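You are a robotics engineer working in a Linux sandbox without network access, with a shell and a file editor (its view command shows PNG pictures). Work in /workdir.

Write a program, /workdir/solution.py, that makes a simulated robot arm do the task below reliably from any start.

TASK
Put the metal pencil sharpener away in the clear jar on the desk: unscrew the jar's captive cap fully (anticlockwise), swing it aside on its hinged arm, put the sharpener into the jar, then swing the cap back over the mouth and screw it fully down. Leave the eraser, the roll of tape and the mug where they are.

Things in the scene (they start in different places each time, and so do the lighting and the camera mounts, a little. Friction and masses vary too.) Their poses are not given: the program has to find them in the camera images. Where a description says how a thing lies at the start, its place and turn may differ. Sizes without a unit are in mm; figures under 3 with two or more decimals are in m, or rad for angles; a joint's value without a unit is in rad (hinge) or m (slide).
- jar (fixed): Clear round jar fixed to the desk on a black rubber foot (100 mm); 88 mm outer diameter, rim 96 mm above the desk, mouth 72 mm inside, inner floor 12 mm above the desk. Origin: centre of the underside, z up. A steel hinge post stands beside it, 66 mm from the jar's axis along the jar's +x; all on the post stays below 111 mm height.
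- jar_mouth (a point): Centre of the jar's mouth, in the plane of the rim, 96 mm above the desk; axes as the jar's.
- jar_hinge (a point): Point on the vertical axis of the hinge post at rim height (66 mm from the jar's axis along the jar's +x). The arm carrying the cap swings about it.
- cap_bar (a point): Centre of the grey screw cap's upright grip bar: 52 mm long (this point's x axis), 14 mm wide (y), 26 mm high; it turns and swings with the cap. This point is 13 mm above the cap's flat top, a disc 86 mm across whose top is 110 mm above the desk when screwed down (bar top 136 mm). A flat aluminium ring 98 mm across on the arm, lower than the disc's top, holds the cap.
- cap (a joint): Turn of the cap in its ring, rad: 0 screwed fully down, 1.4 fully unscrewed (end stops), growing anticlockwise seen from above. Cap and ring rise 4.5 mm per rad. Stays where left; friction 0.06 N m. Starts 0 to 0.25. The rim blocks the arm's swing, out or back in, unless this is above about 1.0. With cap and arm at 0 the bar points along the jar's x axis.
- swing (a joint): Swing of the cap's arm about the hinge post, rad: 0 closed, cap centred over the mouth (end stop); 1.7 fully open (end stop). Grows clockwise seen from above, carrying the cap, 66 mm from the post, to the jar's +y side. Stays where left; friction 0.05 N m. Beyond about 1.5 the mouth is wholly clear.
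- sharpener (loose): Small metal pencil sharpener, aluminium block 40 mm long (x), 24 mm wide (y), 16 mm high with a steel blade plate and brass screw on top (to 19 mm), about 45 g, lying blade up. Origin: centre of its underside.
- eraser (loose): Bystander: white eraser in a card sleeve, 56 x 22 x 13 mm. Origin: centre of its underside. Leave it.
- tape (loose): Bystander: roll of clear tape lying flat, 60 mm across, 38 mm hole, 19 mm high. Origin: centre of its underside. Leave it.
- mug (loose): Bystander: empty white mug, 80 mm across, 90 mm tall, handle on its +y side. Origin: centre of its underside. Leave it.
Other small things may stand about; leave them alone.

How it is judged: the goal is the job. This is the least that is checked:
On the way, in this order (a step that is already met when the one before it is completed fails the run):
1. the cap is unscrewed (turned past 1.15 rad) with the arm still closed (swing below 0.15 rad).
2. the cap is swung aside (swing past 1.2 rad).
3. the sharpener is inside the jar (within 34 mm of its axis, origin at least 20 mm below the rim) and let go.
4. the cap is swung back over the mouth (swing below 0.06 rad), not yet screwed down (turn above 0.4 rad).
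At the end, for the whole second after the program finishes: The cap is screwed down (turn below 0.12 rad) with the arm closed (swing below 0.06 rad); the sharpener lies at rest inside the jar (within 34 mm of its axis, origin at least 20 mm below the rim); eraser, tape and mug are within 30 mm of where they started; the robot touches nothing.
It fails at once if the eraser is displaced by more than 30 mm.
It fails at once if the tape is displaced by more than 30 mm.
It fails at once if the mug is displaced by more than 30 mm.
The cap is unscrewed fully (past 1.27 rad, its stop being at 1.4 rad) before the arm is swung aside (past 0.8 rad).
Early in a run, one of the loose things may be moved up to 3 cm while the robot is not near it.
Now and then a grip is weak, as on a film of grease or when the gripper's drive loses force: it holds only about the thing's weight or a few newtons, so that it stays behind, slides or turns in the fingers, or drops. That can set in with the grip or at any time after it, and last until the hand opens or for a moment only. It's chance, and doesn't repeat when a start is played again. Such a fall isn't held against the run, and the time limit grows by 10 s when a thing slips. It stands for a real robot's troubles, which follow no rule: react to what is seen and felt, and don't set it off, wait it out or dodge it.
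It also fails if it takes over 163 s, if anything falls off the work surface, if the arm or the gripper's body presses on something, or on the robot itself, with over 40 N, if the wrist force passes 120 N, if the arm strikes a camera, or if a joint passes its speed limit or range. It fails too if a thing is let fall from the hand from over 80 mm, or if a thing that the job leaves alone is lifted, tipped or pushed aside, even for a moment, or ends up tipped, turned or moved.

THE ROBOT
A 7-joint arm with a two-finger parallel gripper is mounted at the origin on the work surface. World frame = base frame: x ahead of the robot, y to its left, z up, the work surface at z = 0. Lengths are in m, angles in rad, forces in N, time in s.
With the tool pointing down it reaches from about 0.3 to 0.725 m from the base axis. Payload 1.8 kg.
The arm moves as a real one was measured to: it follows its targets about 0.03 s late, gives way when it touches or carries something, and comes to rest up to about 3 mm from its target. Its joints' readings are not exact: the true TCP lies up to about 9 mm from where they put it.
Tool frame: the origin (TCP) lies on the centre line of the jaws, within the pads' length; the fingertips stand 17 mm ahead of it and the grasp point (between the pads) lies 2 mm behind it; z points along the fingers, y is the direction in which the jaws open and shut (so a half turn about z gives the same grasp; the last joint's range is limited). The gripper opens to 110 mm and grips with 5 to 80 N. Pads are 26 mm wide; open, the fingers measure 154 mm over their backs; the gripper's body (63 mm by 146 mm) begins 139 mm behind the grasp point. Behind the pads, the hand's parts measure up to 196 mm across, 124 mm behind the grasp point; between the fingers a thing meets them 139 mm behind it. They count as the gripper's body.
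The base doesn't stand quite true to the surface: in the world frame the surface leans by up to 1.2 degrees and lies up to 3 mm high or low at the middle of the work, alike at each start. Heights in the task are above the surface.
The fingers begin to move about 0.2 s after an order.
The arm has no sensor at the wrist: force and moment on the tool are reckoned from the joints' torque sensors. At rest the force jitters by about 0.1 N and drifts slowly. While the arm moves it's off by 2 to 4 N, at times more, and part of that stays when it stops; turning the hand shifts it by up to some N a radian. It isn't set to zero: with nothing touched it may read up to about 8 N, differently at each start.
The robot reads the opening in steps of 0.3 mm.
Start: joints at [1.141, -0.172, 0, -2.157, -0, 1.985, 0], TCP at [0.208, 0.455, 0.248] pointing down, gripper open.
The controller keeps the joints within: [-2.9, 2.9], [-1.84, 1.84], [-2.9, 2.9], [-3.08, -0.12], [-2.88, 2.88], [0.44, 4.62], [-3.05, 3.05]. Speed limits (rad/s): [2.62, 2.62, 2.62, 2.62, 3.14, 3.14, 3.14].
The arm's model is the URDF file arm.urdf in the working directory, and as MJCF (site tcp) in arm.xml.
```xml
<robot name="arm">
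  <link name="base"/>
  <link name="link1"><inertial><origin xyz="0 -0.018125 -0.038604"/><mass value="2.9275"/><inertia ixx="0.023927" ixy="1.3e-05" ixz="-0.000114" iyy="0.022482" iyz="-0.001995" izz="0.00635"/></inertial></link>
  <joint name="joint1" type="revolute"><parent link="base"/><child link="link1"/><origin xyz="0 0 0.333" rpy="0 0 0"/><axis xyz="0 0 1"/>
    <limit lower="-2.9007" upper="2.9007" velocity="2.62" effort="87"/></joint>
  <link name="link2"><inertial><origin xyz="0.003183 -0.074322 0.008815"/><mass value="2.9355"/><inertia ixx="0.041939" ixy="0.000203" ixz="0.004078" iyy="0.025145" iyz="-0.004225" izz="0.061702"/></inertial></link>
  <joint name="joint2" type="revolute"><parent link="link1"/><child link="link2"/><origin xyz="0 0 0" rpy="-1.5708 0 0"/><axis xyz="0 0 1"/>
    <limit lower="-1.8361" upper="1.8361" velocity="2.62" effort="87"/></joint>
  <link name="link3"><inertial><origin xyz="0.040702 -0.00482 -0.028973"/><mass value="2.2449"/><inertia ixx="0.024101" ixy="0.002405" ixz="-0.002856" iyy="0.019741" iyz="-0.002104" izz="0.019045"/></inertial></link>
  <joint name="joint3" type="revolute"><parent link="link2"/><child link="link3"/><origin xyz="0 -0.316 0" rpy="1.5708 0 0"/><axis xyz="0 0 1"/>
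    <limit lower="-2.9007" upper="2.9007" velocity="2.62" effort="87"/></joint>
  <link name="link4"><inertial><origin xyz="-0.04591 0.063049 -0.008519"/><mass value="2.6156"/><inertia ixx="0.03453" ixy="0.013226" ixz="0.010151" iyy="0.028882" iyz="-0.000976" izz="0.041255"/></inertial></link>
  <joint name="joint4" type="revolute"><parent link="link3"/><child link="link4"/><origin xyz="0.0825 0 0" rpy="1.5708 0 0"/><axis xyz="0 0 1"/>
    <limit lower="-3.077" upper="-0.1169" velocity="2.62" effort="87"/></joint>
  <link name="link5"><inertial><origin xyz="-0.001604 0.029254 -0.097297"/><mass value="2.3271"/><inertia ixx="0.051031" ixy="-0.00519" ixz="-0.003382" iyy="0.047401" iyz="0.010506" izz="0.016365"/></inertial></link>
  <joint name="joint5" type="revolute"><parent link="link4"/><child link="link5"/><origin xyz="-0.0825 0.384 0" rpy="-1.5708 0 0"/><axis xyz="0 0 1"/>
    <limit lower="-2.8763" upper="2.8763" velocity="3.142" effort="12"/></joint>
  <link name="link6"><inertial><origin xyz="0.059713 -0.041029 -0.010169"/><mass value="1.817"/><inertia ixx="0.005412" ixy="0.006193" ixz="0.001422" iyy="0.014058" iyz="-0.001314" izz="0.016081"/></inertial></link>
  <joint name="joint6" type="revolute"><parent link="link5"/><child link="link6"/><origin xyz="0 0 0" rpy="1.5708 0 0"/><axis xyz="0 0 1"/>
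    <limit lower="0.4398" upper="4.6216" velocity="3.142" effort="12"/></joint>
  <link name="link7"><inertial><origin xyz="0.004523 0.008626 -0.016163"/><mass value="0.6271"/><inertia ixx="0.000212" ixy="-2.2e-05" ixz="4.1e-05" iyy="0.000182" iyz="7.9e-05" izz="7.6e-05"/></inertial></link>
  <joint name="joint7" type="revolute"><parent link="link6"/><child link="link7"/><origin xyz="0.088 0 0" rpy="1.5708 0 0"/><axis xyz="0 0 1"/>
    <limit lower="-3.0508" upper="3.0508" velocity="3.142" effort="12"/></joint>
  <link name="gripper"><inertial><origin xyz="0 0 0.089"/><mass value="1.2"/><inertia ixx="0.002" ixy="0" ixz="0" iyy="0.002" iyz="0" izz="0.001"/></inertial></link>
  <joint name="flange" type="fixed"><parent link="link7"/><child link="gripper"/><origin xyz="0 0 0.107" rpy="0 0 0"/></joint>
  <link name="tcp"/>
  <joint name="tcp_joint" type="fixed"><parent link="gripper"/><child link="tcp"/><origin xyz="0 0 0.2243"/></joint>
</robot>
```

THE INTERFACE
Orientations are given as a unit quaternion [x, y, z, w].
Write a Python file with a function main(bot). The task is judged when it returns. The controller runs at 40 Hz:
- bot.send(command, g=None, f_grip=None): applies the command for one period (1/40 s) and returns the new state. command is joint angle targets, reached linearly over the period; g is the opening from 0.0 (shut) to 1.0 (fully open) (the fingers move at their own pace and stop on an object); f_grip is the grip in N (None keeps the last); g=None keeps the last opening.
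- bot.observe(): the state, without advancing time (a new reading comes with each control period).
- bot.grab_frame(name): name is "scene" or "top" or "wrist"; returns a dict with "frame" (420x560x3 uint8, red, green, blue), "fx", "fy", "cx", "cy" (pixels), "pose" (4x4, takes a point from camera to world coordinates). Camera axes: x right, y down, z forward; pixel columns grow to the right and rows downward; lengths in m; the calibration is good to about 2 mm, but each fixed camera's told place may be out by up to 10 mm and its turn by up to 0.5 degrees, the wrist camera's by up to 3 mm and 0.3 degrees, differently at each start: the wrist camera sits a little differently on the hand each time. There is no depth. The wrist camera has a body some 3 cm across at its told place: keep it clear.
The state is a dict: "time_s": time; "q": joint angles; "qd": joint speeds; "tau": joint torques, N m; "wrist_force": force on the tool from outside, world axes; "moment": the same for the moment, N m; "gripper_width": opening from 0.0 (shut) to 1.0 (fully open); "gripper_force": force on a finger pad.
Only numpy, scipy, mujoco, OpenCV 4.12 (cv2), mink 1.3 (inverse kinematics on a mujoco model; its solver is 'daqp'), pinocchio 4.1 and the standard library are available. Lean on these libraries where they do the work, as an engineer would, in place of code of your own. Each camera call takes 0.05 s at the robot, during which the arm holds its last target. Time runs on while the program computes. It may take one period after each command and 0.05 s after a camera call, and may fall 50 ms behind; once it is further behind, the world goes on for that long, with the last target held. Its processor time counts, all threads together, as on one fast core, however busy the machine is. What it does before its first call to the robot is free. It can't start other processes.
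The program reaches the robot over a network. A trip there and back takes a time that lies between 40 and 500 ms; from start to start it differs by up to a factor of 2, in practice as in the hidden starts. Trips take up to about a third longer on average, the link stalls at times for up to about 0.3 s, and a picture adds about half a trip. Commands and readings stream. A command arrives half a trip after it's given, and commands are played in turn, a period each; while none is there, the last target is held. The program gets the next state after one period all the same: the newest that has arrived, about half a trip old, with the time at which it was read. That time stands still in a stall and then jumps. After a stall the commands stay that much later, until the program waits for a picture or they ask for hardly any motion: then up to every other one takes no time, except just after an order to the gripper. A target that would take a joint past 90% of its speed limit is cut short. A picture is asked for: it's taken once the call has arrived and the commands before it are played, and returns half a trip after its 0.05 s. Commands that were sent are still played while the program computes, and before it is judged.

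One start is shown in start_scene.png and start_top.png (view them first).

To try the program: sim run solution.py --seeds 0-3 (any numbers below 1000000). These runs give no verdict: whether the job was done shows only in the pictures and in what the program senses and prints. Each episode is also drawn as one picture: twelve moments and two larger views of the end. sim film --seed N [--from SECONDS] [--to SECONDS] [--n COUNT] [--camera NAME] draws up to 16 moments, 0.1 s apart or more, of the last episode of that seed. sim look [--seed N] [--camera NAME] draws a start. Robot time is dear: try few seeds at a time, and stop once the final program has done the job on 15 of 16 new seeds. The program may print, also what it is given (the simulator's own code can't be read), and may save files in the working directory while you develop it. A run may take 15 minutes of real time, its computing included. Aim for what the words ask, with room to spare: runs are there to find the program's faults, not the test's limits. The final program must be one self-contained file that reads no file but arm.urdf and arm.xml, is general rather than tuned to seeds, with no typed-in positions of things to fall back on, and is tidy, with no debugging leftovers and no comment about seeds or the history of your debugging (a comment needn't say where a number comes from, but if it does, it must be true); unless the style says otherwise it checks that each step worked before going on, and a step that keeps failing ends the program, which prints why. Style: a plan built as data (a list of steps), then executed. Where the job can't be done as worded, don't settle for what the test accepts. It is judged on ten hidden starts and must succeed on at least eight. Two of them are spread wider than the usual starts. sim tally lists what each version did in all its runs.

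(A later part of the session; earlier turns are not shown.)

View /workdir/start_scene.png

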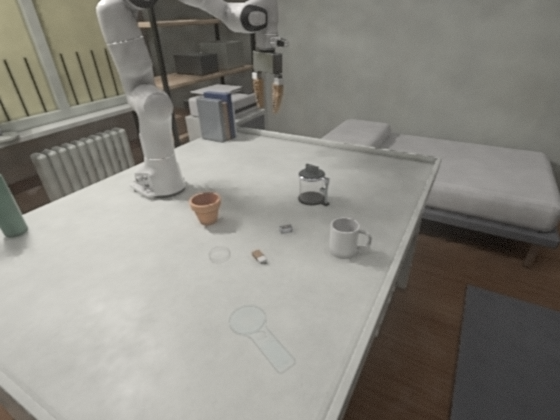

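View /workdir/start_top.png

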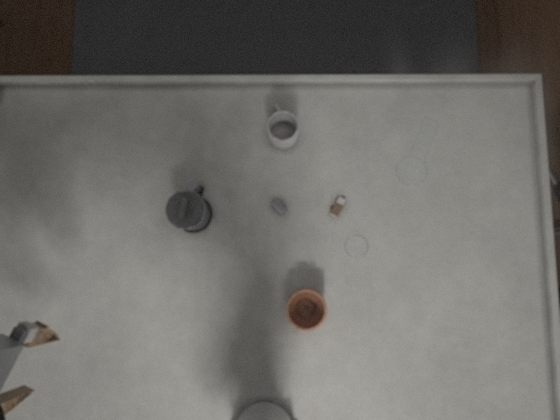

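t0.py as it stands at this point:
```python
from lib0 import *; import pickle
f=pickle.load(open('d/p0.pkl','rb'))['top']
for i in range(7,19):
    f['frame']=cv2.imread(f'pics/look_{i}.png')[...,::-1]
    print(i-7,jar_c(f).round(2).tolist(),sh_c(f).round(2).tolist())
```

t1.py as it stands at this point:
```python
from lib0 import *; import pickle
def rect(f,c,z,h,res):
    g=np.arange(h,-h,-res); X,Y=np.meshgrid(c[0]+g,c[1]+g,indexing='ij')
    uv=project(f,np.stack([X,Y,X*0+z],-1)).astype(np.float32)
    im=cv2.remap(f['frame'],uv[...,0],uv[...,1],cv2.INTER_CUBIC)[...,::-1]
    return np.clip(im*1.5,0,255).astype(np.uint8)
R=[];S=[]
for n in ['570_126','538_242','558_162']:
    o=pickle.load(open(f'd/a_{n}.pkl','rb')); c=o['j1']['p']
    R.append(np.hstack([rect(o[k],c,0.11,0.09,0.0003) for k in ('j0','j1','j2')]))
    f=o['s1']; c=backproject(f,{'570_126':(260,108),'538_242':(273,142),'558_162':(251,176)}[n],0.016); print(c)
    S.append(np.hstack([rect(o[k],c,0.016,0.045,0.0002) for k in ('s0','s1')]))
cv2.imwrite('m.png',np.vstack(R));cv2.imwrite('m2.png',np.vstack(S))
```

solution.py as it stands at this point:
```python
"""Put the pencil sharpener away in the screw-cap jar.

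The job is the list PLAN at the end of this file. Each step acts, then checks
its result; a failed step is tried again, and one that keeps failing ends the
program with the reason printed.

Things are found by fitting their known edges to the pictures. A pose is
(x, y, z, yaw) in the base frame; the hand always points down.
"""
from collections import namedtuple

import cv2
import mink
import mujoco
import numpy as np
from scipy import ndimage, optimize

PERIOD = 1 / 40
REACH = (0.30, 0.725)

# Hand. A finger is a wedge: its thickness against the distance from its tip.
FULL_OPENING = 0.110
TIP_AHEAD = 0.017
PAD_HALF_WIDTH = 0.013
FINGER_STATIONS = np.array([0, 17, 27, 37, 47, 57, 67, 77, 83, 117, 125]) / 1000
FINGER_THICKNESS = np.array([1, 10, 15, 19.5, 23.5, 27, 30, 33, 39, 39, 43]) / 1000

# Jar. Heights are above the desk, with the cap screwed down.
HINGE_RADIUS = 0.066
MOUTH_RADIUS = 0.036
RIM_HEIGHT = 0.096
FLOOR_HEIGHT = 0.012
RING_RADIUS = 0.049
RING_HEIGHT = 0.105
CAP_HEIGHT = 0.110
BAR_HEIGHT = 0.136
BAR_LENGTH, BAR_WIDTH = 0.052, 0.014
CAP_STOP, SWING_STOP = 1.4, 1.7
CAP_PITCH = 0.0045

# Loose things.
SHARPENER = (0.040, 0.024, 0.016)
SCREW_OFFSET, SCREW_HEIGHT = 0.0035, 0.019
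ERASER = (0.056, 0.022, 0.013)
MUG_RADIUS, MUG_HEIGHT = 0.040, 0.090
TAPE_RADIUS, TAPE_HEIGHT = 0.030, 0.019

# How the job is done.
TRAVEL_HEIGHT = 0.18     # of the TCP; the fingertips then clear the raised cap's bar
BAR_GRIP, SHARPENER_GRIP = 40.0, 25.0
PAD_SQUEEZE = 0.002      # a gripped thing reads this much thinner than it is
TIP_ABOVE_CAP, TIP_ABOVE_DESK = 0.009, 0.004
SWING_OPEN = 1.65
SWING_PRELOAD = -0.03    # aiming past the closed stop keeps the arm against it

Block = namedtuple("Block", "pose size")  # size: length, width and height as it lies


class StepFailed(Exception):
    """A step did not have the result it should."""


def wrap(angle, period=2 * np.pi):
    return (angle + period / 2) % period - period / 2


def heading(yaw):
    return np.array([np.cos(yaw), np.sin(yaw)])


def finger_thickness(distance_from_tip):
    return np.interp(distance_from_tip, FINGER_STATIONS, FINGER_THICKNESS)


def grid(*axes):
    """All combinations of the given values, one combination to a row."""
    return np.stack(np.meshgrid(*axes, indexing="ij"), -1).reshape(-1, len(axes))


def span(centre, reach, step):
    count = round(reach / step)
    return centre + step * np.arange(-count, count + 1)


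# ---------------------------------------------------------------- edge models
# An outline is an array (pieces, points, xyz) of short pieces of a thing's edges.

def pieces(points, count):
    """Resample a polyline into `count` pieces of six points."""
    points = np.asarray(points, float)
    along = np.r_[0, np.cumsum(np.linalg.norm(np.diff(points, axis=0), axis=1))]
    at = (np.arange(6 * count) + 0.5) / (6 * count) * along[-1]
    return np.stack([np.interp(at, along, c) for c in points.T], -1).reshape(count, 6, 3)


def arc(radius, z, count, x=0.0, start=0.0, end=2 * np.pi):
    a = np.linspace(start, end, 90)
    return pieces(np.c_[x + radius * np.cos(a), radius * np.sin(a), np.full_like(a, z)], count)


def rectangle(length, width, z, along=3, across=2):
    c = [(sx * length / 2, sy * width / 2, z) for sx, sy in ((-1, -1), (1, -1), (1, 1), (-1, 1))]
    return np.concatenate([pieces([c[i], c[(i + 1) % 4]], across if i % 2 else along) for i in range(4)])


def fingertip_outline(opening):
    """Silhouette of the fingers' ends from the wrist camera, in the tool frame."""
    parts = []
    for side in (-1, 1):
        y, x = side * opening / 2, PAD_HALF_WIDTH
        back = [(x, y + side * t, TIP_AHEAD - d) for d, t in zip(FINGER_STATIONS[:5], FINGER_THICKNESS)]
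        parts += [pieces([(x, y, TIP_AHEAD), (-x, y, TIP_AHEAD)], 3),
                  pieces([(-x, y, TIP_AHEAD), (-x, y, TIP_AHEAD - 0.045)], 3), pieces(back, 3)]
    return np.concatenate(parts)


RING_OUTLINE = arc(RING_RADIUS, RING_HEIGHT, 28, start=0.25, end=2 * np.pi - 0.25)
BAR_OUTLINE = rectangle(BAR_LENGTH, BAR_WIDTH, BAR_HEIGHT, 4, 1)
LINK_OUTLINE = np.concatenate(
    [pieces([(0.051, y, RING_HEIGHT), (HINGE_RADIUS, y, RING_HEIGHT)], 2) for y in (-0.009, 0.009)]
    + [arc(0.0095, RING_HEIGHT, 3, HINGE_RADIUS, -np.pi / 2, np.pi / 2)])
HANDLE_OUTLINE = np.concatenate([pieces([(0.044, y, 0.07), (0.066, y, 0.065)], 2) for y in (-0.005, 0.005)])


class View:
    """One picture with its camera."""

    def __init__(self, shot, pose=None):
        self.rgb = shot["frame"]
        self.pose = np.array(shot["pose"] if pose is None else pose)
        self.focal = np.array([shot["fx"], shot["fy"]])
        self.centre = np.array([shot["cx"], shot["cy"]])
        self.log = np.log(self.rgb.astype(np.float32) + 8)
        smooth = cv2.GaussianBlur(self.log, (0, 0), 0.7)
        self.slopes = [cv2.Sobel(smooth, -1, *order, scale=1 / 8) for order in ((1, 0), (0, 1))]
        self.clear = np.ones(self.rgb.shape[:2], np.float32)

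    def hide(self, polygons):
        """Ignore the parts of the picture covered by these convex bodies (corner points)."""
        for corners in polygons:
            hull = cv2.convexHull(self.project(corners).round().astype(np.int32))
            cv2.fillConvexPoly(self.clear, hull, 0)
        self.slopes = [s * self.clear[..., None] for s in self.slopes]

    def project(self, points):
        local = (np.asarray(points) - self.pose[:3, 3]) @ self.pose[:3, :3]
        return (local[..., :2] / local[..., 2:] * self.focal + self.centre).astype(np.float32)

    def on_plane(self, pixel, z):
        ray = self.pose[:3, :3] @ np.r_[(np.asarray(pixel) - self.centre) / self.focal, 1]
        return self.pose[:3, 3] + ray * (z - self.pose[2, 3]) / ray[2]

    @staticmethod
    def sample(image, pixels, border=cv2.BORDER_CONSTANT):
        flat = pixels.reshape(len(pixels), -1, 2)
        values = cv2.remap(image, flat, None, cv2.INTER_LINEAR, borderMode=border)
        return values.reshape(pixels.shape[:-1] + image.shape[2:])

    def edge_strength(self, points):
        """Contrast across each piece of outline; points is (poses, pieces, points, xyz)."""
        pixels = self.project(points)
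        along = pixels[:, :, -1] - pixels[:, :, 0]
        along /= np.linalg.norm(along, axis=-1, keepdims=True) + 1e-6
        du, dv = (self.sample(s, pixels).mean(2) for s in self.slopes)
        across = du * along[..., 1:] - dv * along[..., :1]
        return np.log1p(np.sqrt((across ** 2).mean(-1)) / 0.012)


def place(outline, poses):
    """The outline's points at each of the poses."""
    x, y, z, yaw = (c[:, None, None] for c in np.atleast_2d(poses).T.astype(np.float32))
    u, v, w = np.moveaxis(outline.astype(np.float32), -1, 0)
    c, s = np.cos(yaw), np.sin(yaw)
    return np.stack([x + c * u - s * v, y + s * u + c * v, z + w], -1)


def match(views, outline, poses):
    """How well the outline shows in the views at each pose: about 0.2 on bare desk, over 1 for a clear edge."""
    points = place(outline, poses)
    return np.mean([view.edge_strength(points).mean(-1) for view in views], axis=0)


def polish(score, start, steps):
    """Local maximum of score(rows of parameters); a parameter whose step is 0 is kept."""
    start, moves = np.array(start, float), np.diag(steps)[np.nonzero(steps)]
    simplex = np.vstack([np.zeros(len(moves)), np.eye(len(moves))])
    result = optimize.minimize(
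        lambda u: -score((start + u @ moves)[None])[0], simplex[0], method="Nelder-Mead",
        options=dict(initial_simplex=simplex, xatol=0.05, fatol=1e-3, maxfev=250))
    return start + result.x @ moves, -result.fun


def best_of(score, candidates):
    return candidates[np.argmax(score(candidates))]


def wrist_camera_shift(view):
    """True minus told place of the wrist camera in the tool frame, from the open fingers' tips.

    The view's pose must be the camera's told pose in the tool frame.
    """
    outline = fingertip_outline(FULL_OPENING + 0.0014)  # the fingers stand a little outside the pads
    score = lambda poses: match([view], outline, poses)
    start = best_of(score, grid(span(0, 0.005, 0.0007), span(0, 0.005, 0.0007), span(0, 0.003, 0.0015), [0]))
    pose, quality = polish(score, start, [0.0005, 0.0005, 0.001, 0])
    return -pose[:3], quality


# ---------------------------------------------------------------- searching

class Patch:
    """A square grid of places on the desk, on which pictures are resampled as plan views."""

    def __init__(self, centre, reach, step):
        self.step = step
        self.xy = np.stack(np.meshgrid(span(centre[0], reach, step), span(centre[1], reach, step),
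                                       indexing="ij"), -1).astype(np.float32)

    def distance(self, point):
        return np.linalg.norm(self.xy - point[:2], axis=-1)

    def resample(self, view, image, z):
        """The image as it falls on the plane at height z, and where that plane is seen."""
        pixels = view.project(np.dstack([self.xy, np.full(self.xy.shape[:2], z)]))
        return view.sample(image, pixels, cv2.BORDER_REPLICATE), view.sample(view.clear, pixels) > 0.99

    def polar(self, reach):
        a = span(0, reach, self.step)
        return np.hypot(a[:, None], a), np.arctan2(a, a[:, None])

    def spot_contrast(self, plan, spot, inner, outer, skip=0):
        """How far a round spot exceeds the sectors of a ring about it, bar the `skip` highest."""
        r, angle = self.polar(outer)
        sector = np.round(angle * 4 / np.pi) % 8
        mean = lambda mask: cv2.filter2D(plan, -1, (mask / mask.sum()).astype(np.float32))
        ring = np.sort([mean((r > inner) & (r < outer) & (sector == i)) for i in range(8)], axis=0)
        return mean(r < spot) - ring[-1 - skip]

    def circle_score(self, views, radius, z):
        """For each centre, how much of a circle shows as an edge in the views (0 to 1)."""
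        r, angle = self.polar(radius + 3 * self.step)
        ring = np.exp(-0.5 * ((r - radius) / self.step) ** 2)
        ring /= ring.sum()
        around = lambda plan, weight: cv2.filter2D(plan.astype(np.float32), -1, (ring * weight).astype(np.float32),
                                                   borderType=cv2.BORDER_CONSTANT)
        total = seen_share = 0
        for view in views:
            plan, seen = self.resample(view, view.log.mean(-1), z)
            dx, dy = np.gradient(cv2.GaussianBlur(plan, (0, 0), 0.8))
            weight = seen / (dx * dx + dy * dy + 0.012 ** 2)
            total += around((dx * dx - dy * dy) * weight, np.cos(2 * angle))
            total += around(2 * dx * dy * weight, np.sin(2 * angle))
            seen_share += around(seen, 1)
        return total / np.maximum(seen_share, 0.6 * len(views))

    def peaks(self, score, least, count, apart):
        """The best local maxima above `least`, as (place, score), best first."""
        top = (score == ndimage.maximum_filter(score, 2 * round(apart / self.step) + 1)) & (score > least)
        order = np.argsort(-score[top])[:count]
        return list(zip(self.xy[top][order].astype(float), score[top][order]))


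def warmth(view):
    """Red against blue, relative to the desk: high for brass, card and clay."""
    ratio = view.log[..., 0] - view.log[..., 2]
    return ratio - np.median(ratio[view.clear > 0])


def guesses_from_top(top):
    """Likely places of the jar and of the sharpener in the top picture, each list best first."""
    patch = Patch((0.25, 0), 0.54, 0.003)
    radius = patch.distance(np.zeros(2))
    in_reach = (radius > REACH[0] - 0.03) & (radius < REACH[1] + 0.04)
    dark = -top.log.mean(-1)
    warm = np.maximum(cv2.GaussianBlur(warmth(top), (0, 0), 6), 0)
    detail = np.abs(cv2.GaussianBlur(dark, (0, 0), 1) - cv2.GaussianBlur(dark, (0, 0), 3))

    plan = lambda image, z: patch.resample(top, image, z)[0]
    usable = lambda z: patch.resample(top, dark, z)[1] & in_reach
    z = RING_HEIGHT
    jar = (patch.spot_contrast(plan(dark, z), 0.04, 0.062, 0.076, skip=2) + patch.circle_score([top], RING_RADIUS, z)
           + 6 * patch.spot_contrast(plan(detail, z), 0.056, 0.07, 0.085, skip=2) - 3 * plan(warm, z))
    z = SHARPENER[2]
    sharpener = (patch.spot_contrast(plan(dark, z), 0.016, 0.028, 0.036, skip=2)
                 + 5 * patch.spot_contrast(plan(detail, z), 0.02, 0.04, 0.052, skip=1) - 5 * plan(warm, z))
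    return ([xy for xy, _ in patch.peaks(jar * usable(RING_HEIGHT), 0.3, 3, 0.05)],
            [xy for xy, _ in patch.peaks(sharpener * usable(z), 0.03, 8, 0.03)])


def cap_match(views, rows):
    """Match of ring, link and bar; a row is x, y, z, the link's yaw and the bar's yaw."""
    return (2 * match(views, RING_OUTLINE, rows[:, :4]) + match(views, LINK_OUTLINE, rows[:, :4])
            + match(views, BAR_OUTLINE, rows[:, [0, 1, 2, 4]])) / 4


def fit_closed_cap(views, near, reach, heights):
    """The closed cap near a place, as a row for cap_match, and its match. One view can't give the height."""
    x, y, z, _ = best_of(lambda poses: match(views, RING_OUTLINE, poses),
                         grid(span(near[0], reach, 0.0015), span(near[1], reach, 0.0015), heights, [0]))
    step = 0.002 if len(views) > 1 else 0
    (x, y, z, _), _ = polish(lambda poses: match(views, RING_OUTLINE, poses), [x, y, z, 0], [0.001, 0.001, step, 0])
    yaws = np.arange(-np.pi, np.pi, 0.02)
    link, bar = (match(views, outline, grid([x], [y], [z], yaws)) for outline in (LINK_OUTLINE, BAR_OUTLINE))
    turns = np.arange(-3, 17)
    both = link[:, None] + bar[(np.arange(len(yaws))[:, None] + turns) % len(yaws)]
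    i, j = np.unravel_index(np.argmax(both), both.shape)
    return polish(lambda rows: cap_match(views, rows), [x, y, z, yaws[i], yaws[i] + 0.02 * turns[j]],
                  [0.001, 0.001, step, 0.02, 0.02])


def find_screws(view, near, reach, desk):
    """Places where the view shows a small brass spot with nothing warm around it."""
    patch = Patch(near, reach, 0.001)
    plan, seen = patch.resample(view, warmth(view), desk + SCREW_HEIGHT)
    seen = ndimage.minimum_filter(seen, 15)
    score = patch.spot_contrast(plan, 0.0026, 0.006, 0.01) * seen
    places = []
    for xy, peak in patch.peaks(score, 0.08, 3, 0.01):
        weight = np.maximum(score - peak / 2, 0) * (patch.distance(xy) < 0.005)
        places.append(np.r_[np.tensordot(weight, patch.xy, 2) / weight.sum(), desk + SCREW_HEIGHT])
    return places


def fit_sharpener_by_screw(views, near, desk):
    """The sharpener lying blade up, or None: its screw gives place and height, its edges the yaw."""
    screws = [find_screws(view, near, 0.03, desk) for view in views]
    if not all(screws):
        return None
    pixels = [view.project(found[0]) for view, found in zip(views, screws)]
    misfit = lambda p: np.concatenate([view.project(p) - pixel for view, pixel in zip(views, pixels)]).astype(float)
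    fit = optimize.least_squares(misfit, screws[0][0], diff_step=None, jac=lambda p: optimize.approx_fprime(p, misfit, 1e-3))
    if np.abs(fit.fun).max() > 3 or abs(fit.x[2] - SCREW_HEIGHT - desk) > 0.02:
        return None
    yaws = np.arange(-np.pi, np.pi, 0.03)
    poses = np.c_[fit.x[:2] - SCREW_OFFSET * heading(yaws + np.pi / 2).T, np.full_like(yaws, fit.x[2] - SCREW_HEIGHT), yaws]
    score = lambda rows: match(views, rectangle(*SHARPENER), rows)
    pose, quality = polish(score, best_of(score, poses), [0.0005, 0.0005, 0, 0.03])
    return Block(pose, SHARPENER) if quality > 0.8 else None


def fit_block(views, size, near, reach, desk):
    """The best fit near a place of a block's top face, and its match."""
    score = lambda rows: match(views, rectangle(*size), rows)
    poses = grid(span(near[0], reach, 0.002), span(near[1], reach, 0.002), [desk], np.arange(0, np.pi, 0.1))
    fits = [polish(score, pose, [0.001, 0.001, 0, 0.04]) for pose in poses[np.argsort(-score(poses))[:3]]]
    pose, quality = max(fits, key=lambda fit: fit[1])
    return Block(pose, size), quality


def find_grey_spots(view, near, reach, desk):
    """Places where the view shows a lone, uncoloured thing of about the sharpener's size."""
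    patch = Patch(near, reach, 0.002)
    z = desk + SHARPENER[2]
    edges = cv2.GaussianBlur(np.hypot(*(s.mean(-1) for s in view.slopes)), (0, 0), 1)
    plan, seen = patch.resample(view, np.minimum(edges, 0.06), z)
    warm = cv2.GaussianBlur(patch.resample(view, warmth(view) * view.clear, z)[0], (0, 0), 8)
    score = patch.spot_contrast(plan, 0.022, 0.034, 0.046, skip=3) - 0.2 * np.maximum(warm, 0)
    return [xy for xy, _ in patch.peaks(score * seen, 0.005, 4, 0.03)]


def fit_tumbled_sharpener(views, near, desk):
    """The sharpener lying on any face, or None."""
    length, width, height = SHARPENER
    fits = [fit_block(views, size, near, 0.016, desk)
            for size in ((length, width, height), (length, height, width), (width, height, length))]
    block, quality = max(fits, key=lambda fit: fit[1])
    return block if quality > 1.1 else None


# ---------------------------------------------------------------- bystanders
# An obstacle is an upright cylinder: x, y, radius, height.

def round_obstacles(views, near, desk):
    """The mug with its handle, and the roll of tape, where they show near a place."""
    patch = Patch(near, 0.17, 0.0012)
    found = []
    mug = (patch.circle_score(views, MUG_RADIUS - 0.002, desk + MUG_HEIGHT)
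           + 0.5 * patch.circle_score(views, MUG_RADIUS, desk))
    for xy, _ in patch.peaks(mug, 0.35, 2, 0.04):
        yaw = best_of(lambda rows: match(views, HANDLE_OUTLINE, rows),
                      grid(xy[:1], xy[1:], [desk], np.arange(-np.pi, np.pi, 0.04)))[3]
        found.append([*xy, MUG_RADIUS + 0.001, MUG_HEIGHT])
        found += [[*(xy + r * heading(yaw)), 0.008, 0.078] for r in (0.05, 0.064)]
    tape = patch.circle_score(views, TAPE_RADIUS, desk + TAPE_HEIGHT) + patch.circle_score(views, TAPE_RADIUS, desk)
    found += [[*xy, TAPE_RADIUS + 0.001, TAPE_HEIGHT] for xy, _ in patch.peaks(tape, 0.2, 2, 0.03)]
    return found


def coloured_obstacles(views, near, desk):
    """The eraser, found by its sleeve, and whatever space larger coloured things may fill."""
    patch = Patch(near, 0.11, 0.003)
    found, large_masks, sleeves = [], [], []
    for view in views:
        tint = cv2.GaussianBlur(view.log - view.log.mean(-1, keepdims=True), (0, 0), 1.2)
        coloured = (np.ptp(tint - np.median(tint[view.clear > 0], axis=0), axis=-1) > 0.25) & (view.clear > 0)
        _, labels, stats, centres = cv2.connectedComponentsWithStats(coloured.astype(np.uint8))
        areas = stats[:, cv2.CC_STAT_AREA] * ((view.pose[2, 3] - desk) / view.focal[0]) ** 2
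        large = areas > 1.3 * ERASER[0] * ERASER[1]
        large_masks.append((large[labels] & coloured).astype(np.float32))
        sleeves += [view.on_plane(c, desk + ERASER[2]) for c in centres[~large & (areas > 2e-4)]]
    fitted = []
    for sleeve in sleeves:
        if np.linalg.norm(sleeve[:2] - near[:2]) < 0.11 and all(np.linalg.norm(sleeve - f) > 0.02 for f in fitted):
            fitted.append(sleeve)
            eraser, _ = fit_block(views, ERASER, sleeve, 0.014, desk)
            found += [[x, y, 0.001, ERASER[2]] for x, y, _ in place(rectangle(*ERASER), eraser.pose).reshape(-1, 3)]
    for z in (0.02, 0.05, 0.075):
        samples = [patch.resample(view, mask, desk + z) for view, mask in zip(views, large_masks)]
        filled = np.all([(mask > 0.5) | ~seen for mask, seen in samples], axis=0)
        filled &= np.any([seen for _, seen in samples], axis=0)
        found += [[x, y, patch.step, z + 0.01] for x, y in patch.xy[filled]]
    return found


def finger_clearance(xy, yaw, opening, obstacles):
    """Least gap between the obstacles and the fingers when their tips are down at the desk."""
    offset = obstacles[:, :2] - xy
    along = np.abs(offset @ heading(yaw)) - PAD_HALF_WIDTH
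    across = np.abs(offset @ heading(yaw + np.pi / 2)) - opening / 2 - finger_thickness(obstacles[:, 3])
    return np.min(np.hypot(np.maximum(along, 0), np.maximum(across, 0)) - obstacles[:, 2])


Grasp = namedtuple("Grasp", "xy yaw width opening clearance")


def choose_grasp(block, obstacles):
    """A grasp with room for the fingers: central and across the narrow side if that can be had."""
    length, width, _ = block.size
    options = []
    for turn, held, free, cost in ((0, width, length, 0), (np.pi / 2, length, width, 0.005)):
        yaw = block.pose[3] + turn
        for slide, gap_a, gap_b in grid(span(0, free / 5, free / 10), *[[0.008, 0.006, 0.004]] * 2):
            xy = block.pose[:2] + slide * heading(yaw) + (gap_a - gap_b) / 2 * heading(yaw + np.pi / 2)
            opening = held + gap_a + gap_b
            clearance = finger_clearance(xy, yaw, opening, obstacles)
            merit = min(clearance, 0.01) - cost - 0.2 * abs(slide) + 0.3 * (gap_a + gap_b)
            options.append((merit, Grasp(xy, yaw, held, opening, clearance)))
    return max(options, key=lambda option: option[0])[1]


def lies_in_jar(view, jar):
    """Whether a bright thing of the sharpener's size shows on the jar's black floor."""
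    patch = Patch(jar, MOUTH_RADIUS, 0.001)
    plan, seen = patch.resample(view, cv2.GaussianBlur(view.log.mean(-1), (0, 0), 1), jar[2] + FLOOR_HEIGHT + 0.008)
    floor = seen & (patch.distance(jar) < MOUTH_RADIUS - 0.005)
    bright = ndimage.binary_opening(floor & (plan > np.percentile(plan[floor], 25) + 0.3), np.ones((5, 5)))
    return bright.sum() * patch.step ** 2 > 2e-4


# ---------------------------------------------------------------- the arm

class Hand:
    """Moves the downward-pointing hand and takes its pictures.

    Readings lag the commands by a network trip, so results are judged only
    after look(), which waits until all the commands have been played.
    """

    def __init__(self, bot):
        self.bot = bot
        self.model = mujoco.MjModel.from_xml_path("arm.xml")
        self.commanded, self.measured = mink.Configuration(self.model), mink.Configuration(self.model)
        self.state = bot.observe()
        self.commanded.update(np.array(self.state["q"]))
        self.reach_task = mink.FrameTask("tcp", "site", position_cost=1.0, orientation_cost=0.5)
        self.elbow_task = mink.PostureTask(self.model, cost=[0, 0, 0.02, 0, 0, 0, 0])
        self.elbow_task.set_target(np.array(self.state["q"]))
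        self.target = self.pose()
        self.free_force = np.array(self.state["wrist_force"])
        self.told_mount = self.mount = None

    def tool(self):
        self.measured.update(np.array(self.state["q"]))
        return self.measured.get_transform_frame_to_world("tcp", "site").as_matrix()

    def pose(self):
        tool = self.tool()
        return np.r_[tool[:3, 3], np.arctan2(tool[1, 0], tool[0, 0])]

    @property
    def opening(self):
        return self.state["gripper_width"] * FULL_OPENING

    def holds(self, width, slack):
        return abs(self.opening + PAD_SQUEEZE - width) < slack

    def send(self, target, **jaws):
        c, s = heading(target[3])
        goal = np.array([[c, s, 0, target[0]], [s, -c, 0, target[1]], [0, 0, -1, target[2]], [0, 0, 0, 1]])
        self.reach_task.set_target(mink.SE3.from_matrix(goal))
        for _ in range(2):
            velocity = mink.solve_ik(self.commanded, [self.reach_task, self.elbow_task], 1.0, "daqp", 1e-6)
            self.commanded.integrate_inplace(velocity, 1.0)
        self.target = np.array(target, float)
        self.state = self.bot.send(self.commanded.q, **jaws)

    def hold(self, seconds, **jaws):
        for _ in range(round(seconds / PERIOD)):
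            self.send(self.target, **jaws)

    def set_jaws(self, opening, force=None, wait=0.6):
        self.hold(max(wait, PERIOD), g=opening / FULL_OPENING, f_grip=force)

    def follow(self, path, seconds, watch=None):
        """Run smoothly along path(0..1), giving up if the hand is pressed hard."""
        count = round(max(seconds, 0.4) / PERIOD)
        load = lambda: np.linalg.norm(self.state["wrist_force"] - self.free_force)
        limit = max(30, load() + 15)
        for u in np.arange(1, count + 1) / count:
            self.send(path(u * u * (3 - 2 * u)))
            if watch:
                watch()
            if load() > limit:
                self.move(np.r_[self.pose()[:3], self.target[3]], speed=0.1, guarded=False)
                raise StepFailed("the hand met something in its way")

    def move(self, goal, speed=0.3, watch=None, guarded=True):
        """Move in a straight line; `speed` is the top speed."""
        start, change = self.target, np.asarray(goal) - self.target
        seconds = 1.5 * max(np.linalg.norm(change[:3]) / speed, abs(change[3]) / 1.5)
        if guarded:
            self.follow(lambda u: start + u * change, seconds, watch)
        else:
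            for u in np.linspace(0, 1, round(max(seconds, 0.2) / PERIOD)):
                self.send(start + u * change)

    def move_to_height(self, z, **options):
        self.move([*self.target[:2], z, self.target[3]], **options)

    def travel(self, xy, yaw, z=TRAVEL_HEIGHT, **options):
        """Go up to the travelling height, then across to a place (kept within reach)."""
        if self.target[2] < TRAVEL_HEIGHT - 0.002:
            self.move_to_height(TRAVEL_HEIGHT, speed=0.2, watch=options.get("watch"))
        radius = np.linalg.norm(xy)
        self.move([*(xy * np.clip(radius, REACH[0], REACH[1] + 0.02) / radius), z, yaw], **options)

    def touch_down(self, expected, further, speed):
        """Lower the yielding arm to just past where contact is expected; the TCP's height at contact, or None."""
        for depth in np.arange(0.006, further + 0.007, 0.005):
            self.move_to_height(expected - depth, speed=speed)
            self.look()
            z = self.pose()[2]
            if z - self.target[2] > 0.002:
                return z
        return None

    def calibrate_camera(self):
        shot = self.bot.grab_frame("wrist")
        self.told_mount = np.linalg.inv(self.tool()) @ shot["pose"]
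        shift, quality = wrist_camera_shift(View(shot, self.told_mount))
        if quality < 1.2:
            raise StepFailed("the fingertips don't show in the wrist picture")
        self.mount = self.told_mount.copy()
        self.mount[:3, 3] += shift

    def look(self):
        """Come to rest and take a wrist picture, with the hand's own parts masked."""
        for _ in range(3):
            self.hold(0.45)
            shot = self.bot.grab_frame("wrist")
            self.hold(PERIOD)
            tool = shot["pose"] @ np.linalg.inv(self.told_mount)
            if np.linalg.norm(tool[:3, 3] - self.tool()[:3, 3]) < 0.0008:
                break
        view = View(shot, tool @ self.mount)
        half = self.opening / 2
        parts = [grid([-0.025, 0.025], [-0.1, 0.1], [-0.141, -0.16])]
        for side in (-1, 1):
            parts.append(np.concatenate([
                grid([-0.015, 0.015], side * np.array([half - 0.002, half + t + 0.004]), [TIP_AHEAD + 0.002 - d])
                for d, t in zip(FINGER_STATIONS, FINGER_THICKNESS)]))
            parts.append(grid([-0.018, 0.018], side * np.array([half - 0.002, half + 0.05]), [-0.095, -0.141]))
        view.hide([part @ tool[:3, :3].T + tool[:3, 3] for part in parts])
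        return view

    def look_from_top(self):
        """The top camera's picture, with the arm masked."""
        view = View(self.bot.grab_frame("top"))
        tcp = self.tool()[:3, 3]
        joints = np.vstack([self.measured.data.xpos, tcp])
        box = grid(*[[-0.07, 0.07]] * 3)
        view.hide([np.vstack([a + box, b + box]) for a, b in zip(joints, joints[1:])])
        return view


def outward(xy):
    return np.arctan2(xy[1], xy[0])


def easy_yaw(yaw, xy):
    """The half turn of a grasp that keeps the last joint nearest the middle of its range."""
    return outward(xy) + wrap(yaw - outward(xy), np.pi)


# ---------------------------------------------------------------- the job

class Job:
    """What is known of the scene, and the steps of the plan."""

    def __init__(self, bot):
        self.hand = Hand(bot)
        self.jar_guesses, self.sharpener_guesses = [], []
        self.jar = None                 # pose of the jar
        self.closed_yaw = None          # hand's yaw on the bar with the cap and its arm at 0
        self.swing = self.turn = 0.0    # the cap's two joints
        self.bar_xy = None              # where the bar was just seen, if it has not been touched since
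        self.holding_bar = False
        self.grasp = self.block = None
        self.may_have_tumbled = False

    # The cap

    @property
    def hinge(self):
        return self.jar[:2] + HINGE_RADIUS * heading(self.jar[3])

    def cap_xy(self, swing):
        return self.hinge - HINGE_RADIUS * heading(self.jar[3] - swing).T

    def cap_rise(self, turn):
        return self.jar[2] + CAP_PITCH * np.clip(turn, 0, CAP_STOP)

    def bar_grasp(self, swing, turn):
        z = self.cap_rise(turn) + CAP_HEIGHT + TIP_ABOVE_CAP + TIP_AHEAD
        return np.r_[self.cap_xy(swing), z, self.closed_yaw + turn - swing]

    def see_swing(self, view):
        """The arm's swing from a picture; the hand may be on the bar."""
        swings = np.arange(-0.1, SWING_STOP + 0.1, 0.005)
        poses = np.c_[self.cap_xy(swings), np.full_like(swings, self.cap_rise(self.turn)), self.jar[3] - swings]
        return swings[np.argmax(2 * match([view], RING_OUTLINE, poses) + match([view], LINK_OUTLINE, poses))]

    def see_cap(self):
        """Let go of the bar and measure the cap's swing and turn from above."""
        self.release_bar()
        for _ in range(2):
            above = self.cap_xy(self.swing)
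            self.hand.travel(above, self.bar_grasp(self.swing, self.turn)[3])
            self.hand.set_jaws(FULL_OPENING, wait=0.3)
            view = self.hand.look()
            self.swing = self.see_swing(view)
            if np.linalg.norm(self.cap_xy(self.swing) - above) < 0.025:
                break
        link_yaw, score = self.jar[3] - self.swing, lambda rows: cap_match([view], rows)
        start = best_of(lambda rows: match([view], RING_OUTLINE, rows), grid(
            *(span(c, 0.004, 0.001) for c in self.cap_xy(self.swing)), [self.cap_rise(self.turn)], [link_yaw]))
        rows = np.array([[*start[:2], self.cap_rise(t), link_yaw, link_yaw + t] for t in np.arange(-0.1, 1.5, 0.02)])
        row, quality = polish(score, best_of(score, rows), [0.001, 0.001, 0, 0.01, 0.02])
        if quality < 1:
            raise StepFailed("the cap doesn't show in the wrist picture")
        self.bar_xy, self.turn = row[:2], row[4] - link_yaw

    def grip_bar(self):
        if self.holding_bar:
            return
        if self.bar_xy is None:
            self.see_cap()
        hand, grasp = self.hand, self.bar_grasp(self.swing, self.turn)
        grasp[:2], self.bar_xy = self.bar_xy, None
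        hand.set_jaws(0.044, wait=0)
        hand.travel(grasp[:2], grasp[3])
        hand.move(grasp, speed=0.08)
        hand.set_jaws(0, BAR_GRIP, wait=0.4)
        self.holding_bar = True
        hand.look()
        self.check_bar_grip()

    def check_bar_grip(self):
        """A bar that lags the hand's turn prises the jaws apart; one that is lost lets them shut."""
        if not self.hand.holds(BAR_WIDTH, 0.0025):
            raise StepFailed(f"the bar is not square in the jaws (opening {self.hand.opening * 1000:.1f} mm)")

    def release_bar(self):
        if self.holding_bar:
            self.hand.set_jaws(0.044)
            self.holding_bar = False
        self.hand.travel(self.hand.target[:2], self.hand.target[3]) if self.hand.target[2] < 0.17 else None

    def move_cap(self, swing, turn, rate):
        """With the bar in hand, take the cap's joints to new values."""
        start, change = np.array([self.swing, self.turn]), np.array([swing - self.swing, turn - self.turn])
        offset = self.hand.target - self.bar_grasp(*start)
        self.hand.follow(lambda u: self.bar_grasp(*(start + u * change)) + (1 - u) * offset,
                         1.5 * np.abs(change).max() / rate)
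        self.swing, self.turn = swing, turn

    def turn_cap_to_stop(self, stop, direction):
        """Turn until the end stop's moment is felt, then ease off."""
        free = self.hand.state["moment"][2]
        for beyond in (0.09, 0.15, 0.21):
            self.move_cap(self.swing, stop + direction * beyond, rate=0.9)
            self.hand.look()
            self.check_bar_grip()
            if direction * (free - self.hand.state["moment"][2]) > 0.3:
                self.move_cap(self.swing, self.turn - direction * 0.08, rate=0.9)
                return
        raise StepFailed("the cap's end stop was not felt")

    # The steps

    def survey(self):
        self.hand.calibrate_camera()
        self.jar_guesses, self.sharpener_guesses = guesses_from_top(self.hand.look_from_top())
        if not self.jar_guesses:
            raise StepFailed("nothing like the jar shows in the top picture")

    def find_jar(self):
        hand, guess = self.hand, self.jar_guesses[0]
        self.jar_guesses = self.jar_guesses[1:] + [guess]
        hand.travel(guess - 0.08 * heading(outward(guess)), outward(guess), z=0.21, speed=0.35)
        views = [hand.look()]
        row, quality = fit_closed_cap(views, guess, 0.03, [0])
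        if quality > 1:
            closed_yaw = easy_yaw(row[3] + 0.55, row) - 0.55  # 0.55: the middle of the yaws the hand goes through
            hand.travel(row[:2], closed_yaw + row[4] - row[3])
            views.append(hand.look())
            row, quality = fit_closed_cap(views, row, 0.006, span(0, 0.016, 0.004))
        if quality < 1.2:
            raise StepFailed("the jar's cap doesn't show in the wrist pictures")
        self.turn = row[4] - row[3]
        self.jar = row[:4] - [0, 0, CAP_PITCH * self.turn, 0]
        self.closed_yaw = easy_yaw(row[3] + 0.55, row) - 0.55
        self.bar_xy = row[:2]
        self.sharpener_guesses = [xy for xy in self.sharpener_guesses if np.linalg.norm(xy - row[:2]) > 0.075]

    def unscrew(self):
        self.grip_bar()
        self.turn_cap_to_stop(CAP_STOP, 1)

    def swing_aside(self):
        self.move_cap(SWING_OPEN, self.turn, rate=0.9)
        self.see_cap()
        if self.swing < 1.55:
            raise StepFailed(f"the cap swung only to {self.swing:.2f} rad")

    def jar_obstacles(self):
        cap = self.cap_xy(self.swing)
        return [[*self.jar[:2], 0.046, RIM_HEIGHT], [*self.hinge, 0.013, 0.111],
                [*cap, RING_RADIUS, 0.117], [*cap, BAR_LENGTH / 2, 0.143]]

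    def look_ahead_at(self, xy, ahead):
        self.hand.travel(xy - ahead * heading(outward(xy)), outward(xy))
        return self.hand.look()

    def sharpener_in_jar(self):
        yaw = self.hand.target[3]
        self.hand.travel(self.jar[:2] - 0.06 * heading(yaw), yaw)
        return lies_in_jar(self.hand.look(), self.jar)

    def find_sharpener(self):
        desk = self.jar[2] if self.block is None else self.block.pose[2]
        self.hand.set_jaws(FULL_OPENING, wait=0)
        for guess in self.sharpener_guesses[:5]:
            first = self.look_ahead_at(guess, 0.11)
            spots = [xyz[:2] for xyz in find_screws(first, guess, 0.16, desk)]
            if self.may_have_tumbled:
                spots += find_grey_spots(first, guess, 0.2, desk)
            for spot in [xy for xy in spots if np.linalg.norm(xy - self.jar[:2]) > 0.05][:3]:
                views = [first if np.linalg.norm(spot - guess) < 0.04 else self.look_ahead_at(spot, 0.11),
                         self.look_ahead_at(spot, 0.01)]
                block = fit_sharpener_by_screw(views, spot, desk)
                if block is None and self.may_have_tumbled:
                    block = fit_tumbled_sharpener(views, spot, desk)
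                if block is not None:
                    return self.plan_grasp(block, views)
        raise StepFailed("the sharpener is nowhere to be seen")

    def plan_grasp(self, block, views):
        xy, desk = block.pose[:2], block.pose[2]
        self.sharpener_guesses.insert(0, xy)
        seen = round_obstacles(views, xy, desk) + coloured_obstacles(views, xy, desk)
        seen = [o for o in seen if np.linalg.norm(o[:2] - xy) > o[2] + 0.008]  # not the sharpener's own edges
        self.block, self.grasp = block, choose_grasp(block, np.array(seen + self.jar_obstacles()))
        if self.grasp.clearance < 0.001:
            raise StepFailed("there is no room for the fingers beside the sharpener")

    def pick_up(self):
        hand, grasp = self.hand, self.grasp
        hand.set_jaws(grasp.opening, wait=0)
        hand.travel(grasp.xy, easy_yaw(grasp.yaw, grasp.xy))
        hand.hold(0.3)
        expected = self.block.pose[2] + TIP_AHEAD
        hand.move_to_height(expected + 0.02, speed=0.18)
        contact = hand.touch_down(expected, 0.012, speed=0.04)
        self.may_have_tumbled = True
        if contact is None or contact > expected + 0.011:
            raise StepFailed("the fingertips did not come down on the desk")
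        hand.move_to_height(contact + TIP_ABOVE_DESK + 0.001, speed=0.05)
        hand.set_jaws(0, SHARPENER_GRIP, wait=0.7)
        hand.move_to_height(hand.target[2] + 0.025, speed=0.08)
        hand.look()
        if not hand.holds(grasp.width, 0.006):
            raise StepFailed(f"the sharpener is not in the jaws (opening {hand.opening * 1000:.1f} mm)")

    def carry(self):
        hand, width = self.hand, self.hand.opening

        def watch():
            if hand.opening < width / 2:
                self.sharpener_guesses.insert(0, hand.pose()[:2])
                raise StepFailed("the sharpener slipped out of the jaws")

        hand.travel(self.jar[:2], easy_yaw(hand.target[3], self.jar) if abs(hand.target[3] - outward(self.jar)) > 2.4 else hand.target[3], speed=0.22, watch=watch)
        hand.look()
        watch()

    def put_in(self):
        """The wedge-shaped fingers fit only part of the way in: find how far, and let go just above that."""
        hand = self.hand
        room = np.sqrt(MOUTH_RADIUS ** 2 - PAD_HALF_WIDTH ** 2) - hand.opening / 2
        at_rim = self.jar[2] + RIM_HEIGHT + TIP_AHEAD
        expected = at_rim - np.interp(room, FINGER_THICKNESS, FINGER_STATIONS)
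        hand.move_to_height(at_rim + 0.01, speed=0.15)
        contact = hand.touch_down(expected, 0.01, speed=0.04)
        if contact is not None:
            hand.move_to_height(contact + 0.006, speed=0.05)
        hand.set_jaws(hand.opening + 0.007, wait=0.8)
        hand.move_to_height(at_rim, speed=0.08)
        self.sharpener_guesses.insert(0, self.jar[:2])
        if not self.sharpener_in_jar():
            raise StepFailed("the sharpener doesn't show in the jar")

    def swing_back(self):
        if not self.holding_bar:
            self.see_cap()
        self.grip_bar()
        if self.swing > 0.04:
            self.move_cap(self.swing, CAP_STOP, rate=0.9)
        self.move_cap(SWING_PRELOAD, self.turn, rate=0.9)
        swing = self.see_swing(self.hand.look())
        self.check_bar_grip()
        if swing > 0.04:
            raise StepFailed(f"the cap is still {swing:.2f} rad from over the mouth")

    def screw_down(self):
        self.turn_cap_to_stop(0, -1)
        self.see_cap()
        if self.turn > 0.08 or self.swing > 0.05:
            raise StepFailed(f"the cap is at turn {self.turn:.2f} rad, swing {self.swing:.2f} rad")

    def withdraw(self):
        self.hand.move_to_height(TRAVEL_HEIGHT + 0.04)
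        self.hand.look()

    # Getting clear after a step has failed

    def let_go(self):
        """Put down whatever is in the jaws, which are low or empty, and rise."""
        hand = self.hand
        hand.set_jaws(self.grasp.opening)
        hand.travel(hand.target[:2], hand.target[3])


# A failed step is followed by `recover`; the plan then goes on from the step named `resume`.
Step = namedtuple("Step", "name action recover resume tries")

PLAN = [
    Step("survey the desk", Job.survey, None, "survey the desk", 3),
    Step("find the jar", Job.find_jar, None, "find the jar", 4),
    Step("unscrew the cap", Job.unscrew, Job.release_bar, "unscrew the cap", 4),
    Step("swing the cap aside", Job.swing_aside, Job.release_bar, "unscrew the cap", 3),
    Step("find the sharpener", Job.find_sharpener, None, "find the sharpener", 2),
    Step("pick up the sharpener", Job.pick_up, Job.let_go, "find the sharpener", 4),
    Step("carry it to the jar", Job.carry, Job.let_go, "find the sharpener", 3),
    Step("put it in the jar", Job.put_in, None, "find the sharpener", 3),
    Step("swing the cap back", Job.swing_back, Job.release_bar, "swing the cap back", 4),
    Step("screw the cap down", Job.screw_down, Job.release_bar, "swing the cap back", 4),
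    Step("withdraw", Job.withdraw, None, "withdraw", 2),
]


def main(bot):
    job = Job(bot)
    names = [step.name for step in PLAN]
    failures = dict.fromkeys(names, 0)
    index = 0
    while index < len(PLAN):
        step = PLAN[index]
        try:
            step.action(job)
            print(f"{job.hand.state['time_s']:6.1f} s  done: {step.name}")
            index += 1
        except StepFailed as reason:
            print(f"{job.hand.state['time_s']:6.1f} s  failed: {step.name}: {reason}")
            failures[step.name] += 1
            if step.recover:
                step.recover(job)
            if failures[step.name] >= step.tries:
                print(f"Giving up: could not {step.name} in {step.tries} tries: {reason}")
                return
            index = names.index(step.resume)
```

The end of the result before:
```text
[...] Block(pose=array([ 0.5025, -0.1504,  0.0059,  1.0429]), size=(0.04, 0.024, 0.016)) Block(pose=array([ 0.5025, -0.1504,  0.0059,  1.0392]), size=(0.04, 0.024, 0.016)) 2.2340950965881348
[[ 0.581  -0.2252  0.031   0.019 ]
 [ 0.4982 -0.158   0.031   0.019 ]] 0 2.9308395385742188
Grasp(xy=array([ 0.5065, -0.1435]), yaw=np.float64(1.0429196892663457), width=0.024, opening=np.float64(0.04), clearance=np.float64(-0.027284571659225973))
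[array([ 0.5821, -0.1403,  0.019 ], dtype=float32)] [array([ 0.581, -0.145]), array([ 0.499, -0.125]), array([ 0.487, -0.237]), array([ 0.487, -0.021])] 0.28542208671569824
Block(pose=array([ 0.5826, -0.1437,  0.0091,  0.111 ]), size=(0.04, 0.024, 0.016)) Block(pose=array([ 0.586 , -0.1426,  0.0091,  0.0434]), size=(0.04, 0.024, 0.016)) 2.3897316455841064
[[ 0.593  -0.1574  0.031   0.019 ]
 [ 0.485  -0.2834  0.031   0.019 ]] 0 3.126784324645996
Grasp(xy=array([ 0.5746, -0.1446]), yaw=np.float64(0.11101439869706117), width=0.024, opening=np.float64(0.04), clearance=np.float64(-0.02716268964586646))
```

```bash
cd /workdir; python - <<'E'
s=open('solution.py').read()
s=s.replace("""           + 6 * patch.spot_contrast(plan(detail, z), 0.056, 0.07, 0.085, skip=2) - 3 * plan(warm, z))
""","""           + 0.6 * (black - cv2.blur(plan(dark, z), (61, 61))) - 5 * plan(warm, z))
""").replace("""    jar = (patch.spot""","""    black = ndimage.maximum_filter(plan(dark, z), 41)  # the rubber foot is darker than any shadow
    jar = (patch.spot""")
open('solution.py','w').write(s)
E
cat > t6.py <<'E'
from solution import *; import pickle,time,solution
np.set_printoptions(precision=3,suppress=True,linewidth=150)
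f=pickle.load(open('d/p0.pkl','rb'))['top']
pk=Patch.peaks
def spy(s,sc,l,c,a):
    r=pk(s,sc,l,c,a)
    if c==3 and a==.05: print(n,r[0][0],[round(float(x[1]),2) for x in r],end=' | ' if n%3<2 else '\n')
    return r
Patch.peaks=spy
for n,i in enumerate(list(range(7,19))+list(range(20,56))):
    im=cv2.imread(f'pics/look_{i}.png'); f['frame']=np.ascontiguousarray(im[...,::-1]); v=View(f); v.clear[290:,:110]=0
    J,S=guesses_from_top(v)
E
python t6.py
cat > t7.py <<'E'
src=open('solution.py').read(); import pickle
import numpy as np
np.set_printoptions(precision=3,suppress=True,linewidth=150)
D=[pickle.load(open(f'd/a_{n}.pkl','rb')) for n in ['570_126','538_242','558_162']]
for c0,bl in ((0.012,.8),(0.005,.8),(0.003,1.0)):
  exec(src.replace('0.012 ** 2','%g**2'%c0).replace('(0, 0), 0.8))','(0,0),%g))'%bl))
  for o,c in zip(D,[(.6,-.087),(.503,-.152),(.581,-.143)]):
    for k in ('s0',):
      V=[View(o[k])]; 
      for v in V: v.clear[225:,:170]=0;v.clear[225:,320:]=0
      p=Patch(c,.17,.0012)
      for r in (.029,.030):
        a,b=p.circle_score(V,r,.019),p.circle_score(V,r,0.0)
        print(c0,k,r,[(x.round(3).tolist(),round(float(s),2)) for x,s in p.peaks(a+b,.1,4,.03)])
E
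python t7.py
```

```text
0 [ 0.388 -0.087] [1.7, 1.64, 1.15] | 1 [0.541 0.225] [1.93, 1.54, 1.02] | 2 [0.556 0.168] [1.77, 1.4, 1.31]
3 [0.577 0.102] [1.63, 1.45, 1.15] | 4 [0.481 0.105] [1.77, 1.38, 1.35] | 5 [ 0.376 -0.159] [1.86, 1.79, 1.06]
6 [0.505 0.186] [1.58, 1.39, 1.15] | 7 [ 0.385 -0.108] [1.77, 1.74, 1.4] | 8 [0.544 0.12 ] [1.56, 1.51, 1.49]
9 [0.442 0.045] [1.74, 1.39, 1.26] | 10 [ 0.61  -0.003] [1.32, 1.26, 1.18] | 11 [0.487 0.036] [1.92, 1.44, 1.25]
12 [0.574 0.198] [1.78, 1.61, 1.36] | 13 [0.484 0.165] [1.81, 1.18, 1.06] | 14 [0.634 0.198] [1.72, 1.23, 1.21]
15 [0.493 0.177] [1.73, 1.1, 0.8] | 16 [0.415 0.132] [2.11, 1.36, 1.06] | 17 [0.634 0.009] [1.57, 1.43, 1.19]
18 [0.556 0.096] [1.8, 1.48, 1.22] | 19 [0.583 0.18 ] [1.65, 1.02, 0.99] | 20 [0.58  0.039] [1.78, 1.13, 1.02]
21 [0.592 0.069] [1.31, 1.1, 0.81] | 22 [0.529 0.078] [1.81, 1.75, 1.55] | 23 [ 0.394 -0.093] [1.39, 1.33, 1.23]
24 [0.505 0.174] [1.74, 1.37, 1.23] | 25 [0.448 0.081] [1.66, 1.33, 1.16] | 26 [0.562 0.102] [1.78, 1.22, 0.93]
27 [ 0.409 -0.093] [1.81, 1.47, 1.37] | 28 [ 0.382 -0.096] [1.73, 1.4, 1.21] | 29 [0.463 0.105] [1.8, 1.68, 1.36]
30 [0.448 0.021] [1.87, 1.58, 1.18] | 31 [0.586 0.144] [1.7, 1.26, 1.03] | 32 [0.541 0.012] [1.41, 1.33, 1.18]
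33 [0.625 0.183] [1.47, 1.33, 0.79] | 34 [0.535 0.129] [1.46, 1.45, 1.2] | 35 [0.469 0.003] [1.6, 1.16, 1.02]
36 [0.463 0.144] [1.81, 1.45, 1.21] | 37 [ 0.361 -0.078] [1.69, 1.62, 1.57] | 38 [0.61  0.003] [1.84, 1.37, 0.99]
39 [0.547 0.087] [1.87, 0.94, 0.76] | 40 [0.508 0.12 ] [1.61, 1.52, 1.23] | 41 [0.652 0.063] [1.26, 0.85, 0.76]
42 [0.55  0.039] [1.6, 1.14, 1.12] | 43 [0.43  0.036] [1.77, 1.25, 1.24] | 44 [0.556 0.021] [1.6, 1.25, 0.95]
45 [ 0.391 -0.066] [1.79, 1.55, 1.36] | 46 [0.604 0.141] [1.72, 1.17, 1.16] | 47 [ 0.4   -0.093] [1.82, 1.38, 1.27]
0.012 s0 0.029 [([0.461, -0.082], 0.96), ([0.77, -0.116], 0.93), ([0.715, -0.085], 0.83), ([0.47, -0.141], 0.26)]
0.012 s0 0.03 [([0.461, -0.082], 0.98), ([0.77, -0.116], 0.9), ([0.714, -0.082], 0.78), ([0.462, -0.142], 0.28)]
0.012 s0 0.029 [([0.585, -0.226], 1.03), ([0.498, -0.158], 0.92), ([0.461, -0.322], 0.73), ([0.343, -0.177], 0.51)]
0.012 s0 0.03 [([0.583, -0.225], 1.16), ([0.498, -0.158], 0.9), ([0.456, -0.315], 0.77), ([0.342, -0.177], 0.51)]
0.012 s0 0.029 [([0.485, -0.286], 1.06), ([0.593, -0.145], 0.65), ([0.419, -0.127], 0.49), ([0.475, -0.113], 0.45)]
0.012 s0 0.03 [([0.483, -0.286], 1.03), ([0.594, -0.156], 0.62), ([0.418, -0.127], 0.51), ([0.475, -0.111], 0.43)]
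0.005 s0 0.029 [([0.461, -0.082], 1.11), ([0.77, -0.118], 1.06), ([0.714, -0.085], 1.02), ([0.754, -0.037], 0.37)]
0.005 s0 0.03 [([0.461, -0.082], 1.13), ([0.77, -0.116], 1.01), ([0.714, -0.083], 0.99), ([0.487, -0.135], 0.36)]
0.005 s0 0.029 [([0.583, -0.226], 1.31), ([0.499, -0.157], 1.18), ([0.457, -0.314], 0.99), ([0.342, -0.177], 0.72)]
0.005 s0 0.03 [([0.583, -0.225], 1.44), ([0.499, -0.158], 1.17), ([0.456, -0.315], 1.07), ([0.342, -0.177], 0.71)]
0.005 s0 0.029 [([0.485, -0.286], 1.23), ([0.593, -0.145], 0.83), ([0.419, -0.126], 0.63), ([0.475, -0.111], 0.54)]
0.005 s0 0.03 [([0.484, -0.286], 1.19), ([0.593, -0.144], 0.79), ([0.418, -0.126], 0.66), ([0.475, -0.111], 0.54)]
0.003 s0 0.029 [([0.714, -0.086], 1.18), ([0.77, -0.119], 1.1), ([0.461, -0.082], 1.1), ([0.761, -0.185], 0.45)]
0.003 s0 0.03 [([0.714, -0.083], 1.14), ([0.461, -0.082], 1.14), ([0.77, -0.116], 1.04), ([0.762, -0.185], 0.45)]
0.003 s0 0.029 [([0.583, -0.224], 1.4), ([0.499, -0.157], 1.33), ([0.456, -0.314], 1.13), ([0.341, -0.177], 0.76)]
0.003 s0 0.03 [([0.583, -0.225], 1.51), ([0.499, -0.158], 1.34), ([0.456, -0.315], 1.22), ([0.342, -0.177], 0.74)]
0.003 s0 0.029 [([0.485, -0.286], 1.24), ([0.582, -0.145], 0.98), ([0.418, -0.125], 0.66), ([0.723, -0.033], 0.57)]
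0.003 s0 0.03 [([0.484, -0.286], 1.22), ([0.594, -0.144], 0.9), ([0.418, -0.126], 0.7), ([0.475, -0.111], 0.57)]
```

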